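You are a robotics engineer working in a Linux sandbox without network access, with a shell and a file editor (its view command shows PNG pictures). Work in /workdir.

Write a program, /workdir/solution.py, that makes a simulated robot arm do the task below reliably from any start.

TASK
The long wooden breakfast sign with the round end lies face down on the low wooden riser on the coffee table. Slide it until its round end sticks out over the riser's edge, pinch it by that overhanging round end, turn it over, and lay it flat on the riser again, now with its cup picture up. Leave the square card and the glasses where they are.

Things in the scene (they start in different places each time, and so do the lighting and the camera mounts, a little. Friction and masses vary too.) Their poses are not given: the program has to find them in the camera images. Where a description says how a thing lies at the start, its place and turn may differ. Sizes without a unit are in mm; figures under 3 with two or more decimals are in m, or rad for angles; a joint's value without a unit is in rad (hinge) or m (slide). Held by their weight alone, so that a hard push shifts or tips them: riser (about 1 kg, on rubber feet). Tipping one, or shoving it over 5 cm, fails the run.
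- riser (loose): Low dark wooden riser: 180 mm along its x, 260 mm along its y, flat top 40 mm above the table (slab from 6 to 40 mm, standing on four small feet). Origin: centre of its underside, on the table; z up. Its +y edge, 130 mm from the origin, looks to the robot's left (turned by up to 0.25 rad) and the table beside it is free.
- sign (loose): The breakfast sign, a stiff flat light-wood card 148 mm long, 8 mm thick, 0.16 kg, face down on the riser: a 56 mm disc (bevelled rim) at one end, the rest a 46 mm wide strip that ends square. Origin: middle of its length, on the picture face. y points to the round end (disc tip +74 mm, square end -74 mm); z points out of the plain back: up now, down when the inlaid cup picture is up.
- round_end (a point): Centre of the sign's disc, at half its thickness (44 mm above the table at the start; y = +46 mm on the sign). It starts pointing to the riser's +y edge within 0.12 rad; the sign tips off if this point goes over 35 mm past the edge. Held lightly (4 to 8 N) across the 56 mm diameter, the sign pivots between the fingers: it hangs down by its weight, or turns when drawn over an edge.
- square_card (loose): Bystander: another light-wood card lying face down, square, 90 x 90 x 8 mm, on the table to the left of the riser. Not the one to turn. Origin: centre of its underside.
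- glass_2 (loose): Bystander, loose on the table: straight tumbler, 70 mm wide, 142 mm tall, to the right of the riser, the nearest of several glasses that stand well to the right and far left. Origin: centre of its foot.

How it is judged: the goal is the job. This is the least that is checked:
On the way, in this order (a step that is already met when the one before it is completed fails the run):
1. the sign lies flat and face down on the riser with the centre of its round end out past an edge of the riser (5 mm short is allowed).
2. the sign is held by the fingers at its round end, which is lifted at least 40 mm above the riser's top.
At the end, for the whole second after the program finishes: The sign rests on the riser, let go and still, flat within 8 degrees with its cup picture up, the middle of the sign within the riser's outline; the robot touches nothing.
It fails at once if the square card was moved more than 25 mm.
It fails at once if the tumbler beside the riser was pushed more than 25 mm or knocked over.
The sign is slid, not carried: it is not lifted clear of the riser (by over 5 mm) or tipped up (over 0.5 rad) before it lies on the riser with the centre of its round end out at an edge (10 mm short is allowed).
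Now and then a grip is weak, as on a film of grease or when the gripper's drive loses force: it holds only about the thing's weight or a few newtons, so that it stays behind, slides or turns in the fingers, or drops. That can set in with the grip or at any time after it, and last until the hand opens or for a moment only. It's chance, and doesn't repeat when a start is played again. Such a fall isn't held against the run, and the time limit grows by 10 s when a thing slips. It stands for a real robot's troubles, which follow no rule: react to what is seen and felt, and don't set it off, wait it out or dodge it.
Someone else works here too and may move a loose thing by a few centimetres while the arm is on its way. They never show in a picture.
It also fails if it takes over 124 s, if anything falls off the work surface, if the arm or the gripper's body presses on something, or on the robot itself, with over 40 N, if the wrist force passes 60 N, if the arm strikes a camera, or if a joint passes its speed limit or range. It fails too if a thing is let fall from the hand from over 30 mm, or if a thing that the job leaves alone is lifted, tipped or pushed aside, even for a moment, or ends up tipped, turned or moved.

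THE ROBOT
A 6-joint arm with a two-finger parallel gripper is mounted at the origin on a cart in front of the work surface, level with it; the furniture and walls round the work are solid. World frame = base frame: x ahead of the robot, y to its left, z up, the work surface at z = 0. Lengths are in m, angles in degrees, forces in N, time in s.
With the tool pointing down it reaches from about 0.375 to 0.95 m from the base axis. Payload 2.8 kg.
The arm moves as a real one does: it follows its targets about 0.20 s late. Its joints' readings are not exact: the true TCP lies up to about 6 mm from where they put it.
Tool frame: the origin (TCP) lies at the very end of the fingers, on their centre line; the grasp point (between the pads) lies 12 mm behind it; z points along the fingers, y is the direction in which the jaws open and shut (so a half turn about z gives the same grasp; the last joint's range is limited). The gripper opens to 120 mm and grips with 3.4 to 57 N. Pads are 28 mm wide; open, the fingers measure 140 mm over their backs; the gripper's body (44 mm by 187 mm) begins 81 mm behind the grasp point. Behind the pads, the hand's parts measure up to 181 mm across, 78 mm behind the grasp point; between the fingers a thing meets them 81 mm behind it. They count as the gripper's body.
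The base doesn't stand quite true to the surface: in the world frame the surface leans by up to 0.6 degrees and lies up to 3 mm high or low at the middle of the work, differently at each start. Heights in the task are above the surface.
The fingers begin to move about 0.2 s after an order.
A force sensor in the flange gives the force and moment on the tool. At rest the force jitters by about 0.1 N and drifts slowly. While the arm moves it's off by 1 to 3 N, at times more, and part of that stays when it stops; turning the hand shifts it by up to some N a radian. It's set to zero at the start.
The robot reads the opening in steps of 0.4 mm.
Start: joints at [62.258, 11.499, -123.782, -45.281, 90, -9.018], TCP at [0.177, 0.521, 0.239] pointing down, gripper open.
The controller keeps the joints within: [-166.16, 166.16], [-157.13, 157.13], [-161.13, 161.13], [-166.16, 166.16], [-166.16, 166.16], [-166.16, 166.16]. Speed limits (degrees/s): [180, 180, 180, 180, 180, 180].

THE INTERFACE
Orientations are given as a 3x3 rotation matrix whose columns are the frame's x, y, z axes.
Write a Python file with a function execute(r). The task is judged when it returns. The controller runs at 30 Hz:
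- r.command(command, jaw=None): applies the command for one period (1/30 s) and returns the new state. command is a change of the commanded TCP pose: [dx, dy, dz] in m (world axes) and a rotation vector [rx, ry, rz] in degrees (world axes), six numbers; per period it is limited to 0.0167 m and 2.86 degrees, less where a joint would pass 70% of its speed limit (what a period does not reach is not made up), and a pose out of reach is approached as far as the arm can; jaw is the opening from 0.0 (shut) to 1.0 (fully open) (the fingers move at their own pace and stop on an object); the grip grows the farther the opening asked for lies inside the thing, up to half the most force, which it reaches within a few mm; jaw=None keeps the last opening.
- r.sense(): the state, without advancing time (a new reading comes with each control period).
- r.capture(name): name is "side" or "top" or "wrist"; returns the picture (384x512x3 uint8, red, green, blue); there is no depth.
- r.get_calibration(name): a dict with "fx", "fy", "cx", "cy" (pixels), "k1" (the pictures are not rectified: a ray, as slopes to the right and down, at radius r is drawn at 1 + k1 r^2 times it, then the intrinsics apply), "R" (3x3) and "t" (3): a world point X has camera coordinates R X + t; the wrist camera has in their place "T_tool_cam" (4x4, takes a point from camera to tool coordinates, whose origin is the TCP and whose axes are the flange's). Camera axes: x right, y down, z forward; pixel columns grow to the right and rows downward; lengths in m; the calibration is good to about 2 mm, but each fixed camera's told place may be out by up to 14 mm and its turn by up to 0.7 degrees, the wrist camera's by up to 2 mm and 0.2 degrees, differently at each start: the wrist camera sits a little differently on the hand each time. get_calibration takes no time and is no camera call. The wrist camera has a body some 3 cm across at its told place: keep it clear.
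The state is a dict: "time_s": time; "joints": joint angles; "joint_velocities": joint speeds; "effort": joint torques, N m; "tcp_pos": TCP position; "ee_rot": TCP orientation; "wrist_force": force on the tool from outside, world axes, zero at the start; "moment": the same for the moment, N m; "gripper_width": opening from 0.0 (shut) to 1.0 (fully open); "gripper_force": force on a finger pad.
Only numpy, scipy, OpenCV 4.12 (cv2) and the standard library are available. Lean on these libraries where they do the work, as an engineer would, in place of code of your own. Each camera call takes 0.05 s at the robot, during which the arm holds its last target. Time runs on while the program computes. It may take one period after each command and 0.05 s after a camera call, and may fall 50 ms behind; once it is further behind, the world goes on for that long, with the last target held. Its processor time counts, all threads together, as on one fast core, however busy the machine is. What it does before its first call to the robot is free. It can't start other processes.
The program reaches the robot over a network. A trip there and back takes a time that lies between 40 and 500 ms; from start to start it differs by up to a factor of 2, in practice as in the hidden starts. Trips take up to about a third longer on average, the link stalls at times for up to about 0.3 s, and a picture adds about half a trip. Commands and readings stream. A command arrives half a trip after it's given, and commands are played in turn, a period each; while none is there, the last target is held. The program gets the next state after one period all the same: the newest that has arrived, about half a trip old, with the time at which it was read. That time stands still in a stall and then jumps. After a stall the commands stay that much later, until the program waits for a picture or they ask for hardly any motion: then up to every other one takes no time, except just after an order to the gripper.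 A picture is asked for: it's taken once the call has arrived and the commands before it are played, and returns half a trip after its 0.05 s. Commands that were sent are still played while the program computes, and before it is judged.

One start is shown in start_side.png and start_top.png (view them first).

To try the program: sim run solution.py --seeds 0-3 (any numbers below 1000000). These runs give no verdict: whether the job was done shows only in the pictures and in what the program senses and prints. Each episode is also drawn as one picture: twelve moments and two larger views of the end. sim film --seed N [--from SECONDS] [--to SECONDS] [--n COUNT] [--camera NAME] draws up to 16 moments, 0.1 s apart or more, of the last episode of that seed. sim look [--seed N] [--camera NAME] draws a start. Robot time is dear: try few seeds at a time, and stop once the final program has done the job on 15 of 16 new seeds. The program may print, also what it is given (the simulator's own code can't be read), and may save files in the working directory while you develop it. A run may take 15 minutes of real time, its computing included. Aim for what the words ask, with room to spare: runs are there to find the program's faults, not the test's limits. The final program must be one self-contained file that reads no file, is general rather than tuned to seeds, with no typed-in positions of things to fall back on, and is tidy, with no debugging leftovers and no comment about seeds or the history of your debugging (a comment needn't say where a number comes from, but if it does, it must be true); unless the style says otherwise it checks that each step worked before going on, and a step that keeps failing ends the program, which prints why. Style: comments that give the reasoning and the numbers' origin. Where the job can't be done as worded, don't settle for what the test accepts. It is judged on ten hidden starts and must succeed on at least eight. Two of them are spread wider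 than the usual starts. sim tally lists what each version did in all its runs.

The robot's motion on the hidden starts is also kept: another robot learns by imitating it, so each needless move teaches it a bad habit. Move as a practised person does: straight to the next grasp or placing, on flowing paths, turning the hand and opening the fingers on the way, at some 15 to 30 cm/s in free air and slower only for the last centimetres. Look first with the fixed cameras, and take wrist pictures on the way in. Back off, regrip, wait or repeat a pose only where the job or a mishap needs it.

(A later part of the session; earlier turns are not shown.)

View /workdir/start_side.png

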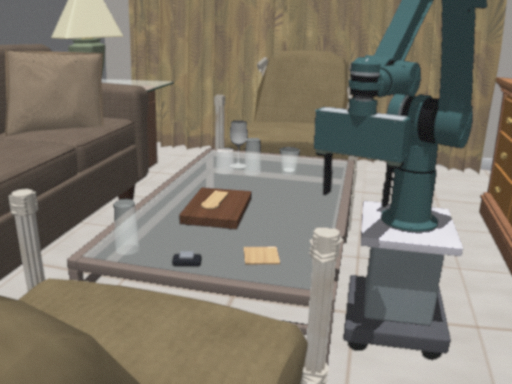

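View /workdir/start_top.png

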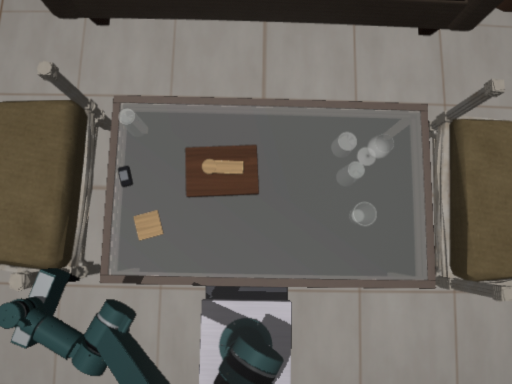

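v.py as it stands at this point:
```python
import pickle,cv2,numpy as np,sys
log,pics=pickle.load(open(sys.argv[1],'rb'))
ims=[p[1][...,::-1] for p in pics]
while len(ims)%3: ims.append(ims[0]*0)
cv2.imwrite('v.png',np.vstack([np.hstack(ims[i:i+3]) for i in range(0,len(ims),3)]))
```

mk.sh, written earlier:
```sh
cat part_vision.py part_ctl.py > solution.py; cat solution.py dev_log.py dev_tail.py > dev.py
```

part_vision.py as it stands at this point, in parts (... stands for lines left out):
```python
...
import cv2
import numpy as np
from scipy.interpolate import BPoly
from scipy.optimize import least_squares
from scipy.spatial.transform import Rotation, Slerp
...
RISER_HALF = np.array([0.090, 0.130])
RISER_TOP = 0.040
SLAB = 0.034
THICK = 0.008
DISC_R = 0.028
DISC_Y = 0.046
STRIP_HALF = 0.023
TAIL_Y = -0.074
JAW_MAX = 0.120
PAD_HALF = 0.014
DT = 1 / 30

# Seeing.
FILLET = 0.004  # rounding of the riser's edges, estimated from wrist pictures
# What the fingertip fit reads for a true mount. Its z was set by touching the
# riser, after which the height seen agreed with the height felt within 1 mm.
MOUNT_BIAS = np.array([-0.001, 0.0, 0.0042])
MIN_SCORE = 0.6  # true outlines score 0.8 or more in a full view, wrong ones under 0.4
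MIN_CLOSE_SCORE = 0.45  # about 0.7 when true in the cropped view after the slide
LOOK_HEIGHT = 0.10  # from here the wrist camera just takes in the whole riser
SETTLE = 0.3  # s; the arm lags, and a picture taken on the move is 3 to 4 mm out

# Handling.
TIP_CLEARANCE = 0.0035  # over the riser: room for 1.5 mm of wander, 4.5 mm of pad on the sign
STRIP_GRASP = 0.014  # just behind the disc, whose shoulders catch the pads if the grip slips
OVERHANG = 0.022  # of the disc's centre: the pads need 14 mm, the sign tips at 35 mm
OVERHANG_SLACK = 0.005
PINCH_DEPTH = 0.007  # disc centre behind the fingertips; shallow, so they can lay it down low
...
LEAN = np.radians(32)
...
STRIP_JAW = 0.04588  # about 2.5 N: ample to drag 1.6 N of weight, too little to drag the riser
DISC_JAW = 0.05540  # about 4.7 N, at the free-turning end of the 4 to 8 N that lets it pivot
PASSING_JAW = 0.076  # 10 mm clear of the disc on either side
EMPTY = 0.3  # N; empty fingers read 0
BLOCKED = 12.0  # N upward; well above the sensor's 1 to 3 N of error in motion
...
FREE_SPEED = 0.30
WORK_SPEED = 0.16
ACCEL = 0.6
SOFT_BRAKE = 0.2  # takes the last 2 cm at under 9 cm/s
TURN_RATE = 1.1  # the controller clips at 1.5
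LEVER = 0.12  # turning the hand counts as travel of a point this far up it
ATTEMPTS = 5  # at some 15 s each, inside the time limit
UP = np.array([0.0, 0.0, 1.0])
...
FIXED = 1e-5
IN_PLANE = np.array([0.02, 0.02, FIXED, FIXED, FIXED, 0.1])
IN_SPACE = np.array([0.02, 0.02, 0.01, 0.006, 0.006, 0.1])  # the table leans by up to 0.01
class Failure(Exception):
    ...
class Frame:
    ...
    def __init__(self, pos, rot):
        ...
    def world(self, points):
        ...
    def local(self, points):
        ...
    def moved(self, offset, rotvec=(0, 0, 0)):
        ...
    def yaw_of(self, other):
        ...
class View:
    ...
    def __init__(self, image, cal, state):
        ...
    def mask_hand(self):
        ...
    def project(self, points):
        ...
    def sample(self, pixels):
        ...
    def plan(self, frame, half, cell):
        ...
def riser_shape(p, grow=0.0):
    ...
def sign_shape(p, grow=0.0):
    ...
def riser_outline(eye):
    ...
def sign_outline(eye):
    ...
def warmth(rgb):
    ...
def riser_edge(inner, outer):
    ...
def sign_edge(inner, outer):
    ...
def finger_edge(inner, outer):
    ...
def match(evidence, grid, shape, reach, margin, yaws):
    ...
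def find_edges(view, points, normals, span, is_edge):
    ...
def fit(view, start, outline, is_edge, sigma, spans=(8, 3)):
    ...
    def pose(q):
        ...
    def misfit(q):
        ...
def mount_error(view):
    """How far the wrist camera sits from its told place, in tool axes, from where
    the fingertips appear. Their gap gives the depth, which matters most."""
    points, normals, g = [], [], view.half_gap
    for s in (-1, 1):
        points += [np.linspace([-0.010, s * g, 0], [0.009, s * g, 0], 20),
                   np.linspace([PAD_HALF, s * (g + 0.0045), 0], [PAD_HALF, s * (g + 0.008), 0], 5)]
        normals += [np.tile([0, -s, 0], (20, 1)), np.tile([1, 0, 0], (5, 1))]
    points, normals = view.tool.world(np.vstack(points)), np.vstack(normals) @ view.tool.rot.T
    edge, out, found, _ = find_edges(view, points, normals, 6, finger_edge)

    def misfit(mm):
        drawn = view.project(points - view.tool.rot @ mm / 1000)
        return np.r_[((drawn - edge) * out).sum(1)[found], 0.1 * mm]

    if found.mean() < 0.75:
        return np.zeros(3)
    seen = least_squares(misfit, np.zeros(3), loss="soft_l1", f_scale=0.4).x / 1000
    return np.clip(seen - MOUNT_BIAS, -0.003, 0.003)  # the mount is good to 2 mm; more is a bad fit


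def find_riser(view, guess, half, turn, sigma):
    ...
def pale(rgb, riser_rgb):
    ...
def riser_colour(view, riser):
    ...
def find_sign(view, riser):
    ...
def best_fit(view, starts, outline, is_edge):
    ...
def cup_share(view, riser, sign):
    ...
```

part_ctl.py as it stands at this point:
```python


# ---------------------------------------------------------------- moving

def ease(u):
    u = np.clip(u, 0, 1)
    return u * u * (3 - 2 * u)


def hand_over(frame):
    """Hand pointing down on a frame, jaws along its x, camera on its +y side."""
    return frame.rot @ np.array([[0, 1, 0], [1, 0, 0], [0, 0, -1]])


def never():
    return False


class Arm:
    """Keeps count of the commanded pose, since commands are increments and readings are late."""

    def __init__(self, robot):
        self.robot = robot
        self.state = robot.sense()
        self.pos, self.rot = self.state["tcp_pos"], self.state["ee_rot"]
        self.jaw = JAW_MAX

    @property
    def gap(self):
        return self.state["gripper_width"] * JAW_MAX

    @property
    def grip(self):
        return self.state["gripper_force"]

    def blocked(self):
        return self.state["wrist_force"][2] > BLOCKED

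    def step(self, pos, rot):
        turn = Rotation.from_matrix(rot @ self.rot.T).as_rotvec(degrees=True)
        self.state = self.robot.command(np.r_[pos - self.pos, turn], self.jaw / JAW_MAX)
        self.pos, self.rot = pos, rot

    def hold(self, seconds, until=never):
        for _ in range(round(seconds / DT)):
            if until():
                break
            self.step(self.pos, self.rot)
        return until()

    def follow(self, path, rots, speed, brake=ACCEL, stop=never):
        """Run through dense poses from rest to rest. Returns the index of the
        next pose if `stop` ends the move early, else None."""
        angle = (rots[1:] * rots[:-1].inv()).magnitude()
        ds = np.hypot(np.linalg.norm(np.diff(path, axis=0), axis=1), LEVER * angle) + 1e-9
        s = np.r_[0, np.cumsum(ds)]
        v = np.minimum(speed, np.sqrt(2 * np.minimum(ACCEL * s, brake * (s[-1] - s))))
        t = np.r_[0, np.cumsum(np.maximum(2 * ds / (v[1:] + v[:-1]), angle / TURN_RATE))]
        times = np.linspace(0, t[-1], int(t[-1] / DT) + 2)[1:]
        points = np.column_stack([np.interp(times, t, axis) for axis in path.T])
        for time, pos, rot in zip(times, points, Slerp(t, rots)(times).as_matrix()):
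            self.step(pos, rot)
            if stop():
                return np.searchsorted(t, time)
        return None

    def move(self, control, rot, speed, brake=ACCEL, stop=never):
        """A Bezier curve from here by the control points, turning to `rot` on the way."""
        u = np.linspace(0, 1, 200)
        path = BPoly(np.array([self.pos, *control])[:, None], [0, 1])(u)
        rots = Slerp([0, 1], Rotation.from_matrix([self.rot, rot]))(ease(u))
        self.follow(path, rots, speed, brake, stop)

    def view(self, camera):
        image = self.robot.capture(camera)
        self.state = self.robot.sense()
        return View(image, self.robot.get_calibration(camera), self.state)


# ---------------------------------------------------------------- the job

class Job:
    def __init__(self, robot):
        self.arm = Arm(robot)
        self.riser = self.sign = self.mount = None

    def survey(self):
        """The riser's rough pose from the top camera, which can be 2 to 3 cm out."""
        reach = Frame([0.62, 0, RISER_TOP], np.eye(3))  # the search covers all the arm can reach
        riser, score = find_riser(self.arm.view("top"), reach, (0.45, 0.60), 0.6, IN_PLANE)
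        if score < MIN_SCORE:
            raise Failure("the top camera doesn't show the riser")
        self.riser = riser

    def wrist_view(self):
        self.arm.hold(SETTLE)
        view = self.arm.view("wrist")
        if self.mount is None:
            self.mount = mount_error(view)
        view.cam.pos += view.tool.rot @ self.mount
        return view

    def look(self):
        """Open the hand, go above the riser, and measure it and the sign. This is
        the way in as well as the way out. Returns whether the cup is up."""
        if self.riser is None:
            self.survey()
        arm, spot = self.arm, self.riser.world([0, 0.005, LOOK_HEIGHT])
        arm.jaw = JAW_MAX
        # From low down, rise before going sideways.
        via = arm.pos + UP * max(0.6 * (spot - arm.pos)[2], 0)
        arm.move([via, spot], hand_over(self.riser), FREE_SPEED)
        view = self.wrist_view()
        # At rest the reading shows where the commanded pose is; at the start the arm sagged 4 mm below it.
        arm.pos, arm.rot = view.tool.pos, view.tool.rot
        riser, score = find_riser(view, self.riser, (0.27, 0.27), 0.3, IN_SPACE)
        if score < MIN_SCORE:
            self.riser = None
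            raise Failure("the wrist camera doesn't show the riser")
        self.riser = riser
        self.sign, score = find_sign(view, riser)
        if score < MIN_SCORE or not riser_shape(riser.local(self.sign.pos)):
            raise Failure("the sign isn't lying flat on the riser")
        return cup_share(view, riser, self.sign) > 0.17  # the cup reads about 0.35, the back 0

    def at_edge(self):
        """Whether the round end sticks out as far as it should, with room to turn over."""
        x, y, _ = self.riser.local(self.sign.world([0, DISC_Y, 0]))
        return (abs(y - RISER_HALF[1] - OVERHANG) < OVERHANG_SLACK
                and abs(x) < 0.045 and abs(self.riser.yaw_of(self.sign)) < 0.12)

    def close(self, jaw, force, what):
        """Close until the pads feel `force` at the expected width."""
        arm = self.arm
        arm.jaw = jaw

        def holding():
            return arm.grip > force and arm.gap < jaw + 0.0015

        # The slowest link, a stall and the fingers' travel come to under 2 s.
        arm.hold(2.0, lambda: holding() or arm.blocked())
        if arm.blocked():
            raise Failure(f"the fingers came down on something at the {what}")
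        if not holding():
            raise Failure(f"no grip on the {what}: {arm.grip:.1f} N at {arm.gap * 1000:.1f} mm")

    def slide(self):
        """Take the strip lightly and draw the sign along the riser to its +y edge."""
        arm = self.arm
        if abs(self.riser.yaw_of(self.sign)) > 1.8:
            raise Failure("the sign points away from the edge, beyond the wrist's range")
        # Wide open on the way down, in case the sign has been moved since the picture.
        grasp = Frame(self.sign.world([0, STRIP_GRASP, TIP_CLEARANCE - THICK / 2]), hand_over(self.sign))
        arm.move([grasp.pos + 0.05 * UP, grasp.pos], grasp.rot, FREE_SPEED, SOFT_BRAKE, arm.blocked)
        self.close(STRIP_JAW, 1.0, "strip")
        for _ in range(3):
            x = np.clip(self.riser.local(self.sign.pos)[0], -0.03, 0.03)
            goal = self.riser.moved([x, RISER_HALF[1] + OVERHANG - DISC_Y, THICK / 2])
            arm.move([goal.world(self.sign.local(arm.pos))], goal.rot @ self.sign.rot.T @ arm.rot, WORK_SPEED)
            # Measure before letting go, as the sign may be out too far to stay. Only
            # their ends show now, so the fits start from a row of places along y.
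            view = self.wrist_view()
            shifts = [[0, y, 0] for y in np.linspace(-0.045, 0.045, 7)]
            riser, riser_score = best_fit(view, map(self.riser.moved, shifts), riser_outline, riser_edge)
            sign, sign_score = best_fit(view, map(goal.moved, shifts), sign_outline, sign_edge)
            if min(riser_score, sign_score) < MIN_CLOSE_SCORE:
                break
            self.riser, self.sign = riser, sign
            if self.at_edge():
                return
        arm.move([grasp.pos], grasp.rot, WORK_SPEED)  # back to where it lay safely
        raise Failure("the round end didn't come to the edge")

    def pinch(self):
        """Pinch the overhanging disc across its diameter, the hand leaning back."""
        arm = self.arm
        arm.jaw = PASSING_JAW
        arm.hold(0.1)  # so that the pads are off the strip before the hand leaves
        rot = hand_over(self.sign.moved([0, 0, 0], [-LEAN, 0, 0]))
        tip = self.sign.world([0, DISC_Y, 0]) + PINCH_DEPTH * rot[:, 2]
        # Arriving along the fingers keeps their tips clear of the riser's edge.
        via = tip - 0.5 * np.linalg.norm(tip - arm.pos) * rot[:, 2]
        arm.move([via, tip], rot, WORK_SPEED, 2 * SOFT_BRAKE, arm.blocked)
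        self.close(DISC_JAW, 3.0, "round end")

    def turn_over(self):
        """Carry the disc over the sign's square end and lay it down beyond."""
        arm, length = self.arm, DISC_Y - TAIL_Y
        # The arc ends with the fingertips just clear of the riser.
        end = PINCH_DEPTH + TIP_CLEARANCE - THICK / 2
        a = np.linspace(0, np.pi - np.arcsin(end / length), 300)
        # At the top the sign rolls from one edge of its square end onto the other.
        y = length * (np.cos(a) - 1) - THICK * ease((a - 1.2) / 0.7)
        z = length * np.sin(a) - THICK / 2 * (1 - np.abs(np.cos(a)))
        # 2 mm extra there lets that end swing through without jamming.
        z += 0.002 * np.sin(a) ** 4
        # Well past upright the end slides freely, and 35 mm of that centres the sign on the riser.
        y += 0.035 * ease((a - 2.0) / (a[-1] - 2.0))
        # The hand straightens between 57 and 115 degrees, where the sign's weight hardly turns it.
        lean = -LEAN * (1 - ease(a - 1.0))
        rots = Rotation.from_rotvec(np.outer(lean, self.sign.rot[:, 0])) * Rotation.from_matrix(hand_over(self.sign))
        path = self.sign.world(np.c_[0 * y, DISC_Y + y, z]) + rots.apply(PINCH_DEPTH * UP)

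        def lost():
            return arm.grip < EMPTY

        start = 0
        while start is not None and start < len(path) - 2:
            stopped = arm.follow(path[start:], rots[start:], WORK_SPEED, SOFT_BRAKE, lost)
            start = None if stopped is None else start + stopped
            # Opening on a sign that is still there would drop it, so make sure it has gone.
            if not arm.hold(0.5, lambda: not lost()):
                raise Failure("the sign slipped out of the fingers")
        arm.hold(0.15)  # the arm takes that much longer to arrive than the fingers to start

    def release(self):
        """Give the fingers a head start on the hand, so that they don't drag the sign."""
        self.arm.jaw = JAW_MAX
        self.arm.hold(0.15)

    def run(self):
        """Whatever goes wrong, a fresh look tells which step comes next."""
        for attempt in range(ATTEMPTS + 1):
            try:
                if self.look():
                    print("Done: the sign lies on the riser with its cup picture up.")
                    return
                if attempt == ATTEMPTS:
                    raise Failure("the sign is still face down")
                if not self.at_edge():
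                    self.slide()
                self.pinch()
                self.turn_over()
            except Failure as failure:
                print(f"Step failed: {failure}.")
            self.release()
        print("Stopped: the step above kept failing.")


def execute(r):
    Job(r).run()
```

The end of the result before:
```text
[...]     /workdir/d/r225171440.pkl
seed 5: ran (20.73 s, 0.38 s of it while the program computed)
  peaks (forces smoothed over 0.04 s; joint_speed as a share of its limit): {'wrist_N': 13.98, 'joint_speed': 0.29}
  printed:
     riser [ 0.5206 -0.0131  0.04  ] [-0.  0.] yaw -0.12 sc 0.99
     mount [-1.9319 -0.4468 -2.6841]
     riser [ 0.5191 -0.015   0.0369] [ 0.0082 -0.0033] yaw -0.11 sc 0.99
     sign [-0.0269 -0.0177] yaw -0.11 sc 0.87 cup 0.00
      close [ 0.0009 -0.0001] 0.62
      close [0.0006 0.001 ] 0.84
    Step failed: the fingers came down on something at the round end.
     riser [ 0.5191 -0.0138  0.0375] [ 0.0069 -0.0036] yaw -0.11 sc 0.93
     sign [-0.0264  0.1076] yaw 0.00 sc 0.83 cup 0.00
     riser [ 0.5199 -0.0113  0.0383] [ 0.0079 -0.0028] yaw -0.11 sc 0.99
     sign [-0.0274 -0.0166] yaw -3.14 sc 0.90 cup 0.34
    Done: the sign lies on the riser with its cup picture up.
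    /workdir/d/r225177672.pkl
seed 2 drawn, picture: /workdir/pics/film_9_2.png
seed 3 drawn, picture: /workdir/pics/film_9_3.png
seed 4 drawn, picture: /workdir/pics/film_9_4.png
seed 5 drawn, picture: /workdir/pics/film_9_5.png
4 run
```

```bash
cd /workdir; cat > pl.py <<'E'
import pickle,numpy as np,sys
np.set_printoptions(precision=4,suppress=True,linewidth=200)
log,pics=pickle.load(open(sys.argv[1],'rb'))
for l in [l for l in log if float(sys.argv[2])<l['time_s']<float(sys.argv[3])][::int(sys.argv[4])]: print('%.2f'%l['time_s'],l['cmd'],l['tcp_pos'],'%.0f'%np.degrees(np.arcsin(l['ee_rot'][1,2])),'%.2f %.1f %.2f'%(l['jaw']*120,l['gripper_width']*120,l['gripper_force']),l['wrist_force'].round(1))
E
python3 pl.py d/r225177672.pkl 5 11 2; echo; python3 pl.py d/r225169297.pkl 5 16 3; python3 v.py d/r225177672.pkl
```

View /workdir/v.png

```text
5.03 [ 0.3171 -0.5372 -0.1943] [ 0.5051 -0.012   0.0961] 1 120.00 120.0 0.00 [ 0.2  0.8 -0.1]
5.10 [ 0.3171 -0.5372 -0.1964] [ 0.5023 -0.0131  0.0863] 1 120.00 120.0 0.00 [0.5 1.1 0.1]
5.16 [ 0.3171 -0.5372 -0.1977] [ 0.5006 -0.0138  0.0792] 1 120.00 120.0 0.00 [ 1.  -0.7  1.2]
5.23 [ 0.3171 -0.5372 -0.1981] [ 0.4989 -0.0145  0.0709] 1 120.00 120.0 0.00 [ 0.4 -0.8  0.4]
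5.29 [ 0.3171 -0.5372 -0.1981] [ 0.4979 -0.0149  0.065 ] 1 45.88 120.0 0.00 [-0.4  0.  -0.5]
5.37 [ 0.3171 -0.5372 -0.1981] [ 0.497  -0.0154  0.0584] 0 45.88 120.0 0.00 [ 0.2 -0.4  0.2]
5.42 [ 0.3171 -0.5372 -0.1981] [ 0.4962 -0.0158  0.0541] 0 45.88 120.0 0.00 [-0.3 -0.6 -0.3]
5.49 [ 0.3171 -0.5372 -0.1981] [ 0.4953 -0.0159  0.0498] 0 45.88 120.0 0.00 [ 0.5 -0.9 -0.1]
5.54 [ 0.3171 -0.5372 -0.1981] [ 0.4949 -0.016   0.0471] 0 45.88 120.0 0.00 [ 0.7 -0.5  0.1]
5.62 [ 0.3171 -0.5372 -0.1981] [ 0.4944 -0.0161  0.0439] 0 45.88 120.0 0.00 [ 0.  -0.8 -0.3]
5.67 [ 0.3171 -0.5372 -0.1981] [ 0.4942 -0.0161  0.0428] 0 45.88 120.0 0.00 [-0.1 -0.8 -0.2]
5.76 [ 0.3171 -0.5372 -0.1981] [ 0.4941 -0.0162  0.0414] 0 45.88 120.0 0.00 [ 0.6 -0.8  0.5]
5.83 [ 0.3171 -0.5372 -0.1981] [ 0.4942 -0.0163  0.0411] 0 45.88 118.1 0.00 [ 0.3 -0.8  0.9]
5.89 [ 0.3171 -0.5372 -0.1981] [ 0.4942 -0.0163  0.0409] 0 45.88 104.3 0.00 [ 0.4 -0.7  0.7]
5.96 [ 0.3171 -0.5372 -0.1981] [ 0.4942 -0.0163  0.0408] 0 45.88 86.7 0.00 [ 0.2 -0.1  0.9]
6.03 [ 0.3171 -0.5372 -0.1981] [ 0.4942 -0.0164  0.0408] 0 45.88 68.0 0.00 [ 0.1 -0.   0.8]
6.09 [ 0.3171 -0.5372 -0.1981] [ 0.4939 -0.0163  0.0406] 0 45.88 52.3 0.00 [ 0.4 -0.4  0.4]
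6.17 [ 0.3171 -0.5372 -0.1981] [ 0.4935 -0.0162  0.0404] 0 45.88 47.1 0.00 [ 0.2 -0.5  0.5]
6.23 [ 0.3171 -0.5372 -0.1981] [ 0.4934 -0.0162  0.0404] 0 45.88 46.3 0.29 [-0.8 -0.6  0.8]
6.30 [ 0.3171 -0.5372 -0.1981] [ 0.4934 -0.0162  0.0404] 0 45.88 46.0 0.43 [-0.4 -0.6  1. ]
6.36 [ 0.3171 -0.5368 -0.1981] [ 0.4934 -0.0162  0.0403] 0 45.88 46.0 2.12 [-0.6 -0.3  1.4]
6.41 [ 0.3174 -0.5344 -0.1981] [ 0.4934 -0.0162  0.0404] 0 45.88 46.0 2.26 [-0.4 -0.4  1.3]
6.49 [ 0.3178 -0.5293 -0.1981] [ 0.4934 -0.0162  0.0403] 0 45.88 46.0 2.28 [-0.5 -0.4  1.6]
6.54 [ 0.3186 -0.5216 -0.1981] [ 0.4934 -0.0162  0.0403] 0 45.88 46.0 2.28 [-0.3 -0.3  1.6]
6.62 [ 0.3196 -0.5117 -0.1981] [ 0.4934 -0.0162  0.0403] 0 45.88 46.0 2.28 [-0.3 -0.4  1.7]
6.69 [ 0.3206 -0.5013 -0.1981] [ 0.4935 -0.0162  0.0404] 0 45.88 46.0 2.28 [-0.3 -0.5  1.7]
6.76 [ 0.3216 -0.491  -0.198 ] [ 0.4935 -0.0162  0.0403] 0 45.88 46.0 2.28 [-0.6 -0.6  1.6]
6.81 [ 0.3226 -0.4807 -0.198 ] [ 0.4934 -0.0162  0.0403] 0 45.88 46.0 2.28 [-0.5 -0.4  2.2]
6.88 [ 0.3236 -0.4705 -0.198 ] [ 0.4935 -0.0162  0.0403] 0 45.88 46.0 2.29 [ 0.2 -0.3  1.1]
6.97 [ 0.3246 -0.4602 -0.1979] [ 0.4935 -0.0147  0.0403] 0 45.88 46.0 2.29 [ 0.2 -2.1  0.9]
7.03 [ 0.3256 -0.4499 -0.1979] [ 0.4937 -0.0097  0.0404] 0 45.88 46.0 2.29 [ 0.8 -2.4  1.3]
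7.10 [ 0.3266 -0.4395 -0.1979] [ 0.4939 -0.0008  0.0404] 0 45.88 46.0 2.30 [ 0.4 -2.1  2.3]
7.17 [ 0.3275 -0.4296 -0.1979] [0.4948 0.0091 0.0406] 0 45.88 46.0 2.29 [-1.1 -0.4  0.7]
7.21 [ 0.3283 -0.422  -0.1979] [0.4957 0.0153 0.0406] 0 45.88 46.0 2.29 [-0.8 -1.5  0.7]
7.30 [ 0.3288 -0.4169 -0.1978] [0.4977 0.0294 0.0407] 0 45.88 46.0 2.29 [-0.1 -1.3  0.8]
7.37 [ 0.329  -0.4144 -0.1978] [0.4988 0.0397 0.0408] 0 45.88 46.0 2.29 [ 0.5 -1.4  1.1]
7.42 [ 0.329  -0.414  -0.1978] [0.4998 0.0486 0.0408] 0 45.88 46.0 2.29 [-0.1 -2.4  2.1]
7.50 [ 0.329  -0.414  -0.1978] [0.5009 0.0601 0.0409] 0 45.88 46.0 2.29 [ 1.4 -1.7  1.6]
7.57 [ 0.329  -0.414  -0.1978] [0.502  0.0703 0.0409] 0 45.88 46.0 2.30 [-0.2 -2.3  1.6]
7.60 [ 0.329  -0.414  -0.1978] [0.5024 0.0754 0.041 ] 0 45.88 46.0 2.30 [-0.2 -1.5  1.4]
7.70 [ 0.329  -0.414  -0.1978] [0.5039 0.0891 0.041 ] 0 45.88 46.0 2.30 [ 0.1 -1.9  2. ]
8.49 [ 0.329  -0.414  -0.1978] [0.5059 0.1068 0.0409] 0 76.00 46.0 2.37 [ 0.9 -1.9  4.5]
8.53 [ 0.3291 -0.4136 -0.1978] [0.5058 0.1068 0.0408] 0 76.00 46.0 2.38 [ 0.9 -2.1  5. ]
8.62 [ 0.3294 -0.4113 -0.1973] [0.5058 0.1068 0.0408] 0 76.00 46.0 2.38 [ 1.  -2.   4.8]
8.71 [ 0.33   -0.4068 -0.1965] [0.5058 0.1068 0.0408] 0 76.00 46.0 2.38 [ 1.1 -2.2  5.3]
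8.78 [ 0.3307 -0.4012 -0.1957] [0.5058 0.1069 0.0408] 0 76.00 46.0 2.38 [ 0.9 -2.1  5.4]
8.82 [ 0.3314 -0.3958 -0.1952] [0.5058 0.1069 0.0408] 0 76.00 46.0 2.38 [ 0.6 -2.4  5.4]
8.88 [ 0.332  -0.3918 -0.1952] [0.5058 0.1069 0.0408] 0 76.00 46.0 2.38 [ 0.7 -2.2  5.8]
8.97 [ 0.3324 -0.3888 -0.1954] [0.5058 0.1069 0.0408] 0 76.00 46.0 2.39 [ 0.7 -2.4  5.5]
9.04 [ 0.3327 -0.3865 -0.196 ] [0.5035 0.1083 0.0391] 0 76.00 57.6 0.00 [-0.8  0.1 -0.5]
9.10 [ 0.3329 -0.3848 -0.1968] [0.504  0.1095 0.0395] 0 76.00 69.9 0.00 [-0.6 -1.4  1. ]
9.18 [ 0.333  -0.3839 -0.198 ] [0.504  0.1119 0.0389] -0 76.00 74.8 0.00 [ 0.1 -1.5  0.8]
9.24 [ 0.3331 -0.3835 -0.1993] [0.5039 0.1127 0.0385] -2 76.00 75.5 5.91 [-8.6 -7.5 13.7]
9.30 [ 0.3331 -0.3835 -0.1993] [0.5051 0.1151 0.0385] -5 120.00 75.9 2.75 [-0.9 -8.8  6.9]
9.35 [ 0.3331 -0.3835 -0.1993] [0.5055 0.1219 0.0382] -6 120.00 75.9 1.02 [1.7 0.2 3. ]
9.44 [ 0.3331 -0.3836 -0.198 ] [0.505  0.1275 0.0371] -11 120.00 75.9 0.18 [ 0.4 -0.3  0.8]
9.50 [ 0.3331 -0.3838 -0.1943] [0.5045 0.1309 0.0364] -14 120.00 75.9 0.00 [ 0.1 -0.2 -1. ]
9.57 [ 0.3332 -0.3849 -0.1882] [0.5053 0.1335 0.037 ] -18 120.00 75.9 0.00 [ 0.2 -0.  -0.4]
9.63 [ 0.3334 -0.3877 -0.1803] [0.5069 0.1361 0.0385] -21 120.00 75.9 0.00 [0.6 1.3 0.3]
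9.71 [ 0.3338 -0.3928 -0.1713] [0.5078 0.1384 0.0384] -24 120.00 75.9 0.00 [ 1.2  1.9 -0.3]
9.76 [ 0.3344 -0.4005 -0.162 ] [0.5076 0.1392 0.038 ] -26 120.00 75.9 0.00 [ 0.6  1.2 -0.4]
9.82 [ 0.3353 -0.4112 -0.1524] [0.5076 0.1393 0.0379] -27 120.00 79.2 0.00 [-0.3  1.8 -1.1]
9.90 [ 0.3364 -0.4245 -0.1432] [0.5078 0.1386 0.0384] -28 120.00 95.7 0.00 [-0.1  1.5 -0.8]
9.96 [ 0.3376 -0.4399 -0.1346] [0.5074 0.1378 0.0384] -28 120.00 111.0 0.00 [ 0.8  1.6 -1.3]
10.03 [ 0.3389 -0.4564 -0.1269] [0.506  0.1371 0.0393] -28 120.00 117.7 0.00 [-1.1  0.6 -3.1]
10.10 [ 0.3402 -0.4731 -0.1201] [0.5104 0.1386 0.0481] -28 120.00 119.6 0.00 [ 0.8  3.5 -0.5]
10.17 [ 0.3415 -0.4883 -0.1148] [0.5103 0.1358 0.0555] -27 120.00 120.0 0.00 [-0.   2.  -0.6]
10.22 [ 0.3425 -0.5014 -0.1105] [0.5095 0.1323 0.061 ] -25 120.00 120.0 0.00 [ 0.7  2.  -2.2]
10.26 [ 0.3434 -0.5122 -0.1072] [0.51   0.1286 0.0665] -23 120.00 120.0 0.00 [ 0.1  1.  -1.4]
10.38 [ 0.344  -0.5207 -0.1048] [0.5117 0.1123 0.0822] -18 120.00 120.0 0.00 [-0.2  1.5 -0.7]
10.43 [ 0.3445 -0.5268 -0.1032] [0.5126 0.1012 0.0899] -15 120.00 120.0 0.00 [-0.8  2.4 -0.4]
10.50 [ 0.3448 -0.5304 -0.1022] [0.5138 0.0866 0.0984] -11 120.00 120.0 0.00 [-0.1  1.5  0.3]
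10.57 [ 0.3449 -0.5317 -0.1018] [0.5154 0.0689 0.1073] -8 120.00 120.0 0.00 [ 0.4 -0.4 -0.5]
10.62 [ 0.3449 -0.5317 -0.1018] [0.5163 0.059  0.1119] -6 120.00 120.0 0.00 [ 0.3  0.2 -0.1]
10.71 [ 0.3449 -0.5317 -0.1018] [0.5193 0.0384 0.1212] -3 120.00 120.0 0.00 [-0.4 -0.1  0.2]
10.78 [ 0.3449 -0.5317 -0.1018] [0.5219 0.0251 0.1273] -2 120.00 120.0 0.00 [ 0.7 -0.7  0.8]
10.84 [ 0.3449 -0.5317 -0.1018] [0.5225 0.0141 0.1309] -1 120.00 120.0 0.00 [-0.5 -0.7 -0.6]

5.02 [ 0.3765 -0.4759 -0.1979] [0.5595 0.0463 0.0775] 0 120.00 120.0 0.00 [ 0.4 -0.1 -0.4]
5.12 [ 0.3765 -0.4759 -0.1989] [0.5575 0.0459 0.0659] 0 120.00 120.0 0.00 [ 0.2 -0.2 -0.3]
5.21 [ 0.3765 -0.4759 -0.1989] [0.5562 0.0453 0.0585] 0 45.88 120.0 0.00 [-0.9 -0.3 -0.5]
5.32 [ 0.3765 -0.4759 -0.1989] [0.5548 0.0449 0.0508] 0 45.88 120.0 0.00 [ 0.3 -0.8  0.8]
5.42 [ 0.3765 -0.4759 -0.1989] [0.554  0.0446 0.0455] -0 45.88 120.0 0.00 [-0.1 -0.2 -0.2]
5.50 [ 0.3765 -0.4759 -0.1989] [0.5536 0.0445 0.0426] -0 45.88 120.0 0.00 [-0.3 -0.3 -0.7]
5.62 [ 0.3765 -0.4759 -0.1989] [0.5534 0.0444 0.0407] -0 45.88 120.0 0.00 [ 0.3 -0.  -0.6]
5.71 [ 0.3765 -0.4759 -0.1989] [0.5535 0.0444 0.0402] -0 45.88 113.6 0.00 [0.4 0.2 0.3]
5.82 [ 0.3765 -0.4759 -0.1989] [0.5536 0.0443 0.0401] -0 45.88 86.7 0.00 [ 0.8 -0.   0.4]
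5.91 [ 0.3765 -0.4759 -0.1989] [0.5535 0.0443 0.04  ] -0 45.88 60.9 0.00 [ 0.4  0.  -0.1]
6.00 [ 0.3765 -0.4759 -0.1989] [0.5535 0.0443 0.0399] -0 45.88 48.2 0.04 [-0.1  0.1 -0.2]
6.12 [ 0.3765 -0.4759 -0.1989] [0.5528 0.0443 0.0395] -0 45.88 46.0 0.00 [-0.   0.5  0.1]
6.22 [ 0.3764 -0.4754 -0.1989] [0.5528 0.0443 0.0395] -0 45.88 46.0 1.95 [-0.4  0.5  0.8]
6.29 [ 0.3762 -0.4706 -0.1989] [0.5528 0.0443 0.0395] -0 45.88 46.0 2.12 [-0.2  0.8  0.8]
6.42 [ 0.3757 -0.4598 -0.199 ] [0.5528 0.0443 0.0395] -0 45.88 46.0 2.13 [-0.2  0.7  0.8]
6.52 [ 0.3749 -0.4443 -0.199 ] [0.5528 0.0443 0.0395] -0 45.88 46.0 2.14 [-0.4  0.2  1. ]
6.62 [ 0.3741 -0.4286 -0.1991] [0.5528 0.0448 0.0395] -0 45.88 46.0 2.14 [0.  0.4 0.9]
6.72 [ 0.3733 -0.4128 -0.1991] [0.5526 0.0468 0.0395] -0 45.88 46.0 2.14 [ 0.2 -0.8  0.3]
6.80 [ 0.3725 -0.397  -0.1991] [0.5523 0.0509 0.0395] -0 45.88 46.0 2.14 [-0.5 -1.2  0.1]
6.91 [ 0.3717 -0.3812 -0.1992] [0.5516 0.059  0.0395] -0 45.88 46.0 2.15 [ 0.2 -2.3  1.7]
7.00 [ 0.371  -0.3668 -0.1992] [0.5504 0.0704 0.0395] -0 45.88 46.0 2.15 [ 0.1 -2.2  3.9]
7.10 [ 0.3706 -0.3579 -0.1993] [0.5499 0.0854 0.0395] -0 45.88 46.0 2.14 [ 0.1 -1.3  0.8]
7.22 [ 0.3704 -0.3549 -0.1993] [0.5497 0.1034 0.0395] -0 45.88 46.0 2.15 [-0.1 -1.5  0.5]
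7.30 [ 0.3704 -0.3549 -0.1993] [0.5494 0.1163 0.0395] -0 45.88 46.0 2.15 [-0.5 -1.3  1.1]
7.40 [ 0.3704 -0.3549 -0.1993] [0.5489 0.1319 0.0396] -0 45.88 46.0 2.15 [-0.2 -1.2  1.8]
7.52 [ 0.3704 -0.3549 -0.1993] [0.5482 0.1485 0.0396] -0 45.88 46.0 2.15 [ 0.2 -0.9  1.7]
8.32 [ 0.3704 -0.3549 -0.1993] [0.5473 0.1654 0.0394] -0 76.00 46.0 2.20 [-0.3 -2.6  3.6]
8.42 [ 0.3703 -0.3521 -0.1988] [0.5473 0.1654 0.0394] -0 76.00 46.0 2.20 [-0.1 -2.3  3.5]
8.51 [ 0.3701 -0.3447 -0.1977] [0.5473 0.1654 0.0394] -0 76.00 46.0 2.20 [-0.1 -2.7  3.6]
8.62 [ 0.37   -0.3371 -0.1972] [0.5473 0.1654 0.0394] -0 76.00 46.0 2.20 [ 0.  -2.2  3.6]
8.72 [ 0.3698 -0.3323 -0.1974] [0.5472 0.1654 0.0394] -0 76.00 46.0 2.20 [ 0.  -2.3  3.8]
8.82 [ 0.3698 -0.329  -0.1983] [0.5449 0.1667 0.0377] -0 76.00 61.7 0.00 [-0.5 -1.1 -1.3]
8.92 [ 0.3698 -0.3272 -0.1998] [0.5455 0.1702 0.0383] -1 76.00 74.4 0.00 [-0.3 -1.1 -0.3]
9.02 [ 0.3698 -0.3269 -0.2018] [0.5449 0.1756 0.0378] -4 76.00 75.9 0.00 [-0.2 -0.7 -0.6]
9.12 [ 0.3698 -0.3277 -0.2041] [0.5447 0.1823 0.0382] -8 76.00 75.9 0.00 [ 0.5 -0.8 -0.5]
9.21 [ 0.3698 -0.3281 -0.2048] [0.5452 0.1876 0.0392] -13 55.40 75.9 0.00 [-0.6 -0.1  0.5]
9.31 [ 0.3698 -0.3281 -0.2048] [0.5447 0.1909 0.0382] -18 55.40 75.9 0.00 [-0.7 -0.8 -0.1]
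9.42 [ 0.3698 -0.3281 -0.2048] [0.5444 0.1939 0.0367] -24 55.40 75.9 0.00 [-0.9  0.2  0.1]
9.48 [ 0.3698 -0.3281 -0.2048] [0.5443 0.195  0.0356] -27 55.40 75.9 0.00 [-0.2 -0.6  0.3]
9.62 [ 0.3698 -0.3281 -0.2048] [0.5442 0.1953 0.0332] -30 55.40 75.9 0.00 [-0.5 -0.2 -0.4]
9.71 [ 0.3698 -0.3281 -0.2048] [0.5446 0.1942 0.0327] -31 55.40 75.9 0.00 [-0.8 -0.5 -0.1]
9.82 [ 0.3698 -0.3281 -0.2048] [0.5456 0.1933 0.0332] -32 55.40 61.7 0.00 [ 0.1  0.1 -0.7]
9.92 [ 0.3698 -0.3281 -0.2048] [0.546  0.1929 0.0335] -32 55.40 56.1 0.11 [-0.4  0.2 -0.7]
10.02 [ 0.3698 -0.3281 -0.2041] [0.5461 0.1928 0.0335] -32 55.40 55.7 4.03 [-0.3  0.8 -0.5]
10.12 [ 0.3698 -0.3282 -0.1995] [0.5461 0.1928 0.0335] -32 55.40 55.7 4.65 [-0.7  0.5 -1. ]
10.22 [ 0.3699 -0.3292 -0.1886] [0.5461 0.1928 0.0335] -32 55.40 55.7 4.69 [-0.4  0.5 -0.6]
10.32 [ 0.37   -0.3323 -0.1733] [0.5462 0.1927 0.0335] -32 55.40 55.7 4.69 [-0.8  0.3 -1.1]
10.42 [ 0.3701 -0.3375 -0.1583] [0.5462 0.1927 0.0336] -32 55.40 55.7 4.69 [-1.1  0.  -1.1]
10.52 [ 0.3704 -0.3447 -0.144 ] [0.546  0.1925 0.0335] -32 55.40 55.7 4.70 [-0.3  0.5  0. ]
10.62 [ 0.3708 -0.3537 -0.1309] [0.5441 0.1917 0.0354] -32 55.40 55.7 4.69 [-1.  -1.6 -4.7]
10.72 [ 0.3712 -0.3644 -0.1191] [0.5474 0.1931 0.0473] -32 55.40 55.7 4.70 [ 0.9  0.4 -3.3]
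10.81 [ 0.3717 -0.3766 -0.1088] [0.5481 0.1931 0.0615] -32 55.40 55.7 4.69 [-0.8  0.8 -2.8]
10.91 [ 0.3722 -0.39   -0.1003] [0.5479 0.189  0.076 ] -32 55.40 55.7 4.69 [-0.6 -0.  -1.9]
11.02 [ 0.3727 -0.4034 -0.0941] [0.5484 0.1821 0.0916] -32 55.40 55.7 4.69 [-0.1  0.1 -2.1]
11.08 [ 0.3732 -0.4163 -0.0903] [0.5486 0.1766 0.1006] -32 55.40 55.7 4.69 [-0.   1.  -2.9]
11.22 [ 0.3738 -0.429  -0.0881] [0.5492 0.1634 0.1171] -32 55.40 55.7 4.69 [-0.6 -0.1 -1.4]
11.30 [ 0.3743 -0.4416 -0.0873] [0.5493 0.1526 0.1259] -32 55.40 55.7 4.70 [ 0.  -0.2 -2.7]
11.41 [ 0.3748 -0.4544 -0.0873] [0.5481 0.1365 0.1342] -32 55.40 55.7 4.69 [-0.2 -0.4 -2.2]
11.52 [ 0.3753 -0.4674 -0.088 ] [0.5477 0.125  0.1395] -30 55.40 55.7 4.70 [-0.4  1.  -2.8]
11.61 [ 0.3759 -0.481  -0.0902] [0.5482 0.1139 0.1438] -27 55.40 55.7 4.70 [ 0.2  1.1 -2.8]
11.72 [ 0.3765 -0.4954 -0.0945] [0.5486 0.1    0.1471] -23 55.40 55.7 4.70 [-0.8  1.2 -2.7]
11.82 [ 0.3771 -0.5097 -0.1013] [0.549  0.0861 0.1489] -19 55.40 55.7 4.70 [-0.3  0.2 -2.7]
11.92 [ 0.3776 -0.5218 -0.1116] [0.5494 0.0742 0.1494] -15 55.40 55.7 4.70 [ 0.4  0.6 -1.3]
12.02 [ 0.378  -0.5299 -0.1252] [0.5499 0.0612 0.1493] -10 55.40 55.7 4.70 [-0.2  0.  -2. ]
12.09 [ 0.3782 -0.5342 -0.1404] [0.5504 0.0511 0.1486] -7 55.40 55.7 4.70 [-0.1  0.6 -2.3]
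12.22 [ 0.3783 -0.5358 -0.1546] [0.552  0.032  0.1467] -3 55.40 55.7 4.70 [-1.  -0.4 -0.7]
12.31 [ 0.3783 -0.5363 -0.1668] [0.5541 0.0201 0.1458] -2 55.40 55.7 4.69 [-1.6  0.1  2.2]
12.42 [ 0.3783 -0.5364 -0.1771] [0.5579 0.0043 0.1406] -1 55.40 55.7 4.69 [-0.6 -3.1  8.7]
12.52 [ 0.3784 -0.5366 -0.1854] [ 0.5562 -0.0038  0.1265] -1 55.40 55.7 4.68 [-0.6 -0.3 -0.7]
12.60 [ 0.3784 -0.5367 -0.1917] [ 0.5556 -0.0098  0.1143] -1 55.40 55.7 4.68 [-0.6 -1.   0. ]
12.72 [ 0.3784 -0.5369 -0.196 ] [ 0.5561 -0.0143  0.0978] -1 55.40 55.7 4.68 [-0.3  0.8 -0.7]
12.82 [ 0.3784 -0.537  -0.198 ] [ 0.5559 -0.0159  0.0843] -1 55.40 55.7 4.68 [-0.6 -0.1 -1.4]
12.90 [ 0.3784 -0.537  -0.1987] [ 0.5552 -0.0165  0.0742] -1 55.40 55.7 4.67 [ 0.5  0.1 -1.5]
12.99 [ 0.3784 -0.537  -0.1987] [ 0.5545 -0.0164  0.0645] -0 55.40 55.7 4.67 [-0.7  0.5 -0.7]
13.11 [ 0.3784 -0.537  -0.1987] [ 0.553  -0.0159  0.0533] -0 120.00 55.7 4.67 [-0.6 -0.9 -1.1]
13.22 [ 0.3784 -0.537  -0.1974] [ 0.5525 -0.0158  0.0459] -0 120.00 55.7 4.67 [-0.6 -0.6 -1.2]
13.28 [ 0.3785 -0.5367 -0.1907] [ 0.5533 -0.0159  0.0434] -0 120.00 55.7 4.67 [-0.7 -0.7 -1. ]
13.43 [ 0.3791 -0.5348 -0.1783] [ 0.5542 -0.0161  0.0407] -0 120.00 55.7 4.67 [-0.9 -0.1 -0.7]
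13.53 [ 0.381  -0.5288 -0.161 ] [ 0.5546 -0.0161  0.0402] -0 120.00 55.7 4.67 [-0.2  0.3 -1. ]
13.62 [ 0.385  -0.5162 -0.1408] [ 0.5552 -0.0162  0.0405] -0 120.00 73.3 0.00 [ 0.1 -0.  -0.4]
13.72 [ 0.3901 -0.4997 -0.1238] [ 0.555  -0.0162  0.0405] -0 120.00 97.9 0.00 [-0.4 -0.  -1.5]
13.82 [ 0.3945 -0.4855 -0.1129] [ 0.5558 -0.0163  0.0475] -0 120.00 117.4 0.00 [ 0.4 -0.9 -0.8]
13.93 [ 0.3977 -0.4753 -0.1063] [ 0.5577 -0.0164  0.0608] -0 120.00 119.6 0.00 [ 0.1 -0.6 -0.7]
13.99 [ 0.3995 -0.4697 -0.103 ] [ 0.5581 -0.0129  0.071 ] -0 120.00 120.0 0.00 [-0.7 -0.5 -0.3]
14.10 [ 0.3999 -0.4686 -0.1024] [ 0.5603 -0.0016  0.0895] -0 120.00 120.0 0.00 [-1.6  0.  -0.3]
14.21 [ 0.3999 -0.4686 -0.1024] [0.5662 0.0134 0.1082] -0 120.00 120.0 0.00 [-1.  -0.5  0.3]
14.31 [ 0.3999 -0.4686 -0.1024] [0.5704 0.0269 0.1204] -0 120.00 120.0 0.00 [ 0.   0.4 -0.6]
```

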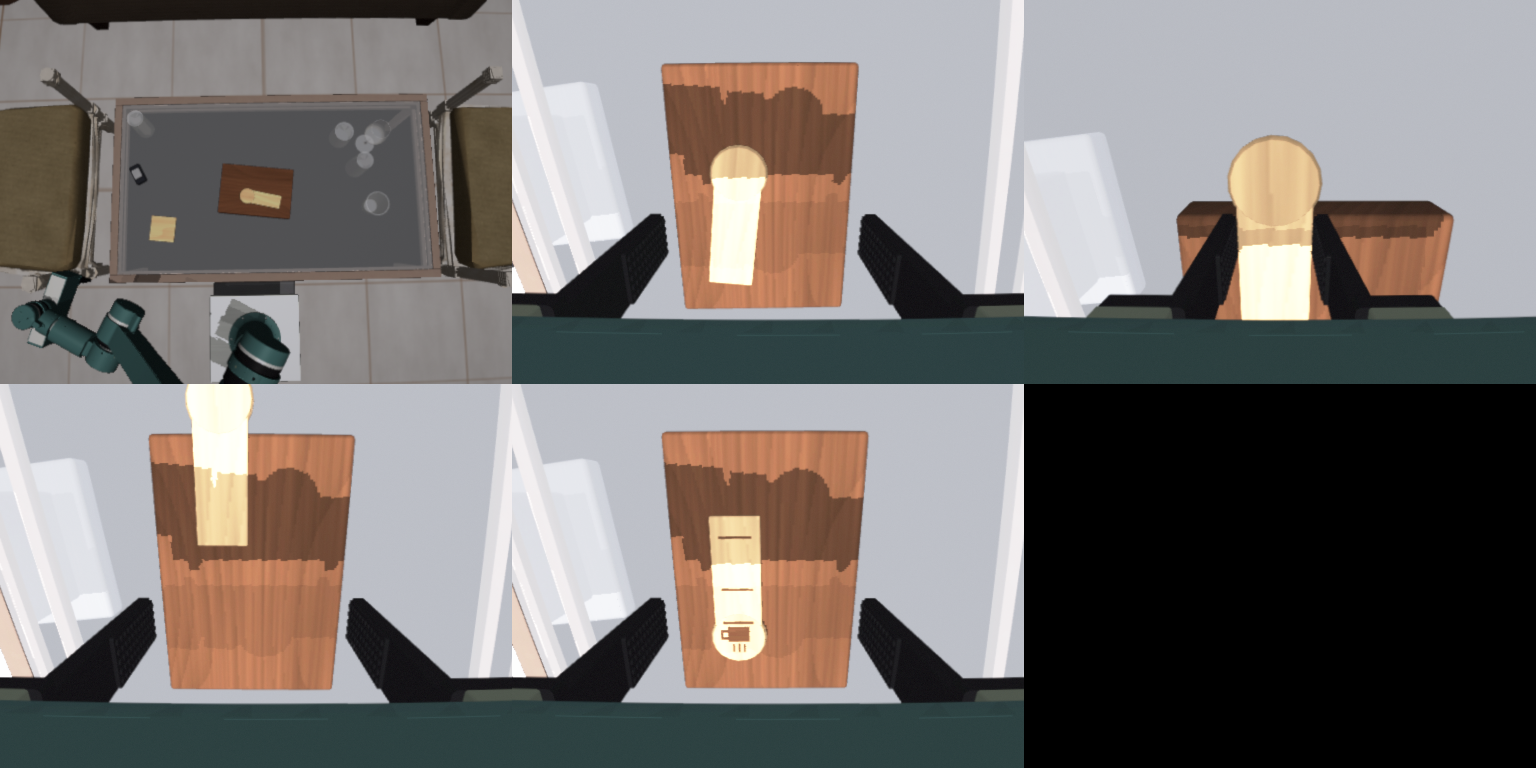

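```bash
cd /workdir; python3 - <<'E'
s=open('part_vision.py').read()
a=s.index("# What the fingertip fit"); b=s.index("MIN_SCORE =")
s=s[:a]+'''FINGER_BIAS = np.array([-0.001, 0.0, 0.0024])  # what the fingertip fit reads on average
# With the mount corrected, the fingers felt the riser this much above where it was seen (within 1 mm).
HEIGHT_BIAS = 0.0018
'''+s[b:]
s=s.replace("np.clip(seen - MOUNT_BIAS, -0.003, 0.003)","np.clip(seen - FINGER_BIAS, -0.0025, 0.0025)").replace("normals, 6, finger_edge","normals, 8, finger_edge")
open('part_vision.py','w').write(s)
s=open('part_ctl.py').read()
s=s.replace("view.tool.rot @ self.mount\n","view.tool.rot @ self.mount + HEIGHT_BIAS * UP\n")
s=s.replace('''    def move(self, control, rot, speed, brake=ACCEL, stop=never):
        """A Bezier curve from here by the control points, turning to `rot` on the way."""''','''    def move(self, control, rot, speed, brake=ACCEL, guarded=False):
        """A Bezier curve from here by the control points, turning to `rot` on the way."""''')
s=s.replace('''        self.follow(path, rots, speed, brake, stop)
''','''        if self.follow(path, rots, speed, brake, self.blocked if guarded else never) is not None:
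            raise Failure("the fingers came down on something")
''')
s=s.replace("SOFT_BRAKE, arm.blocked)","SOFT_BRAKE, guarded=True)")
a=s.index("        # Arriving along"); b=s.index("        self.close(DISC_JAW")
s=s[:a]+'''        # Joint friction dips the tips by up to 3 mm as the hand starts to lean, so from the
        # strip they hop up first. They arrive along the fingers, clear of the riser's edge.
        hop = arm.pos + UP * max(0.020 - self.riser.local(arm.pos)[2], 0)
        arm.move([hop, tip - 0.022 * rot[:, 2], tip], rot, WORK_SPEED, 2 * SOFT_BRAKE, guarded=True)
'''+s[b:]
s=s.replace('''        # 2 mm extra there lets that end swing through without jamming.
        z += 0.002 * np.sin(a) ** 4
''','')
open('part_ctl.py','w').write(s)
E
sh mk.sh; sim run dev.py --seeds 5-12
```

```text
seed 5: ran (16.8 s, 0.31 s of it while the program computed)
  peaks (forces smoothed over 0.04 s; joint_speed as a share of its limit): {'wrist_N': 9.2, 'joint_speed': 0.28}
  printed:
     riser [ 0.5206 -0.0131  0.04  ] [-0.  0.] yaw -0.12 sc 0.99
     mount [-1.9319 -0.4468 -0.8841]
     riser [ 0.5191 -0.0149  0.0369] [ 0.0082 -0.0033] yaw -0.11 sc 0.99
     sign [-0.0269 -0.0177] yaw -0.11 sc 0.87 cup 0.00
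      close [ 0.0009 -0.0002] 0.61
      close [0.0006 0.0009] 0.85
     riser [ 0.5193 -0.0128  0.0382] [ 0.0086 -0.004 ] yaw -0.11 sc 0.99
     sign [-0.027  -0.0164] yaw 3.13 sc 0.89 cup 0.33
    Done: the sign lies on the riser with its cup picture up.
    /workdir/d/r225255760.pkl
seed 6: ran (16.73 s, 0.32 s of it while the program computed)
  peaks (forces smoothed over 0.04 s; joint_speed as a share of its limit): {'wrist_N': 4.24, 'joint_speed': 0.29}
  printed:
     riser [0.655  0.0592 0.04  ] [-0. -0.] yaw -0.06 sc 0.96
     mount [-0.4754 -0.5203  1.4701]
     riser [0.6544 0.0587 0.0384] [0.0165 0.0034] yaw -0.06 sc 0.99
     sign [ 0.0294 -0.0053] yaw -0.04 sc 0.84 cup 0.00
      close [-0.0032  0.0006] 0.62
      close [ 0.0011 -0.0011] 0.70
     riser [0.6512 0.0616 0.0394] [0.0155 0.0051] yaw -0.06 sc 0.99
     sign [ 0.0324 -0.016 ] yaw 3.13 sc 0.93 cup 0.34
    Done: the sign lies on the riser with its cup picture up.
    /workdir/d/r225257079.pkl
seed 7: ran (15.87 s, 0.28 s of it while the program computed)
  peaks (forces smoothed over 0.04 s; joint_speed as a share of its limit): {'wrist_N': 5.92, 'joint_speed': 0.35}
  printed:
     riser [0.5789 0.1232 0.04  ] [-0. -0.] yaw -0.13 sc 0.97
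     mount [-0.4961  0.5471  0.5233]
     riser [0.5728 0.1193 0.0405] [-0.0005  0.0003] yaw -0.14 sc 0.99
     sign [-0.0119  0.0062] yaw 0.08 sc 0.73 cup 0.00
      close [ 0.0002 -0.0001] 0.66
      close [ 0.0007 -0.0016] 0.80
     riser [0.5722 0.1229 0.0419] [ 0.0033 -0.0009] yaw -0.14 sc 0.99
     sign [-0.0116 -0.016 ] yaw -3.12 sc 0.90 cup 0.36
    Done: the sign lies on the riser with its cup picture up.
    /workdir/d/r225256182.pkl
seed 8: ran (17.87 s, 0.32 s of it while the program computed)
  peaks (forces smoothed over 0.04 s; joint_speed as a share of its limit): {'wrist_N': 5.37, 'joint_speed': 0.32}
  printed:
     riser [ 0.6705 -0.0507  0.04  ] [-0.  0.] yaw 0.14 sc 0.98
     mount [-0.1505  0.6455  0.4726]
     riser [ 0.668  -0.0469  0.0361] [0.0087 0.0039] yaw 0.14 sc 1.00
     sign [ 0.0222 -0.0172] yaw -0.03 sc 0.84 cup 0.00
      close [-0.002   0.0015] 0.63
      close [-0.0003 -0.0008] 0.71
     riser [ 0.6655 -0.0434  0.0368] [0.0092 0.0046] yaw 0.14 sc 0.99
     sign [ 0.0234 -0.0166] yaw 3.14 sc 0.91 cup 0.37
    Done: the sign lies on the riser with its cup picture up.
    /workdir/d/r225259765.pkl
seed 9: ran (17.01 s, 0.3 s of it while the program computed)
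  peaks (forces smoothed over 0.04 s; joint_speed as a share of its limit): {'wrist_N': 8.83, 'joint_speed': 0.32}
  printed:
     riser [ 0.6717 -0.1176  0.04  ] [-0.  0.] yaw 0.13 sc 0.99
     mount [-0.6438 -0.7647  0.3432]
     riser [ 0.6557 -0.1243  0.0364] [0.0127 0.0046] yaw 0.14 sc 0.99
     sign [0.0132 0.0081] yaw 0.10 sc 0.74 cup 0.00
      close [-0.0017  0.0004] 0.74
      close [-0.0002 -0.0013] 0.62
     riser [ 0.6539 -0.1221  0.0366] [0.0146 0.0037] yaw 0.14 sc 0.99
     sign [ 0.0135 -0.0157] yaw -3.11 sc 0.88 cup 0.34
    Done: the sign lies on the riser with its cup picture up.
    /workdir/d/r225285428.pkl
seed 10: ran (16.3 s, 0.34 s of it while the program computed)
  peaks (forces smoothed over 0.04 s; joint_speed as a share of its limit): {'wrist_N': 11.29, 'joint_speed': 0.29}
  printed:
     riser [ 0.5112 -0.034   0.04  ] [ 0. -0.] yaw -0.18 sc 1.00
     mount [ 0.5689  1.3723 -0.8927]
     riser [ 0.5088 -0.0422  0.0387] [ 0.018  -0.0001] yaw -0.17 sc 0.99
     sign [ 0.0008 -0.0295] yaw 0.08 sc 0.94 cup 0.00
      close [-0.0001  0.0005] 0.53
      close [0.001  0.0008] 0.89
     riser [ 0.512  -0.0389  0.0403] [0.0171 0.0009] yaw -0.20 sc 1.00
     sign [ 0.0015 -0.0186] yaw 3.11 sc 0.96 cup 0.33
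    Done: the sign lies on the riser with its cup picture up.
    /workdir/d/r225285304.pkl
seed 11: ran (17.05 s, 0.32 s of it while the program computed)
  peaks (forces smoothed over 0.04 s; joint_speed as a share of its limit): {'wrist_N': 5.27, 'joint_speed': 0.41}
  printed:
     riser [0.5136 0.0959 0.04  ] [-0.  0.] yaw -0.23 sc 0.99
     mount [ 1.061  -0.6546 -0.7442]
     riser [0.5285 0.0945 0.0351] [0.002  0.0083] yaw -0.24 sc 0.99
     sign [-0.0209  0.0104] yaw -0.09 sc 0.91 cup 0.00
      close [ 0.0002 -0.    ] 0.64
      close [ 0.0008 -0.0006] 0.82
     riser [0.5283 0.0968 0.0363] [0.     0.0099] yaw -0.24 sc 1.00
     sign [-0.0195 -0.0162] yaw -3.14 sc 0.93 cup 0.34
    Done: the sign lies on the riser with its cup picture up.
    /workdir/d/r225285783.pkl
seed 12: ran (16.01 s, 0.34 s of it while the program computed)
  peaks (forces smoothed over 0.04 s; joint_speed as a share of its limit): {'wrist_N': 7.6, 'joint_speed': 0.38}
  printed:
     riser [0.6159 0.1531 0.04  ] [-0. -0.] yaw -0.17 sc 0.99
     mount [-1.2801  0.2706  1.2664]
     riser [0.6123 0.1403 0.0381] [0.0013 0.0089] yaw -0.16 sc 0.99
     sign [-0.009  -0.0252] yaw -0.09 sc 0.87 cup 0.00
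      close [-0.0008  0.0003] 0.64
      close [0.0008 0.0009] 0.88
     riser [0.6111 0.143  0.0396] [0.0024 0.0114] yaw -0.16 sc 0.99
     sign [-0.0087 -0.0164] yaw -3.12 sc 0.90 cup 0.35
    Done: the sign lies on the riser with its cup picture up.
    /workdir/d/r225287370.pkl
seed 5 drawn, picture: /workdir/pics/film_17_5.png
seed 6 drawn, picture: /workdir/pics/film_17_6.png
seed 7 drawn, picture: /workdir/pics/film_17_7.png
seed 8 drawn, picture: /workdir/pics/film_17_8.png
seed 9 drawn, picture: /workdir/pics/film_17_9.png
seed 10 drawn, picture: /workdir/pics/film_17_10.png
seed 11 drawn, picture: /workdir/pics/film_17_11.png
seed 12 drawn, picture: /workdir/pics/film_17_12.png
8 run
```

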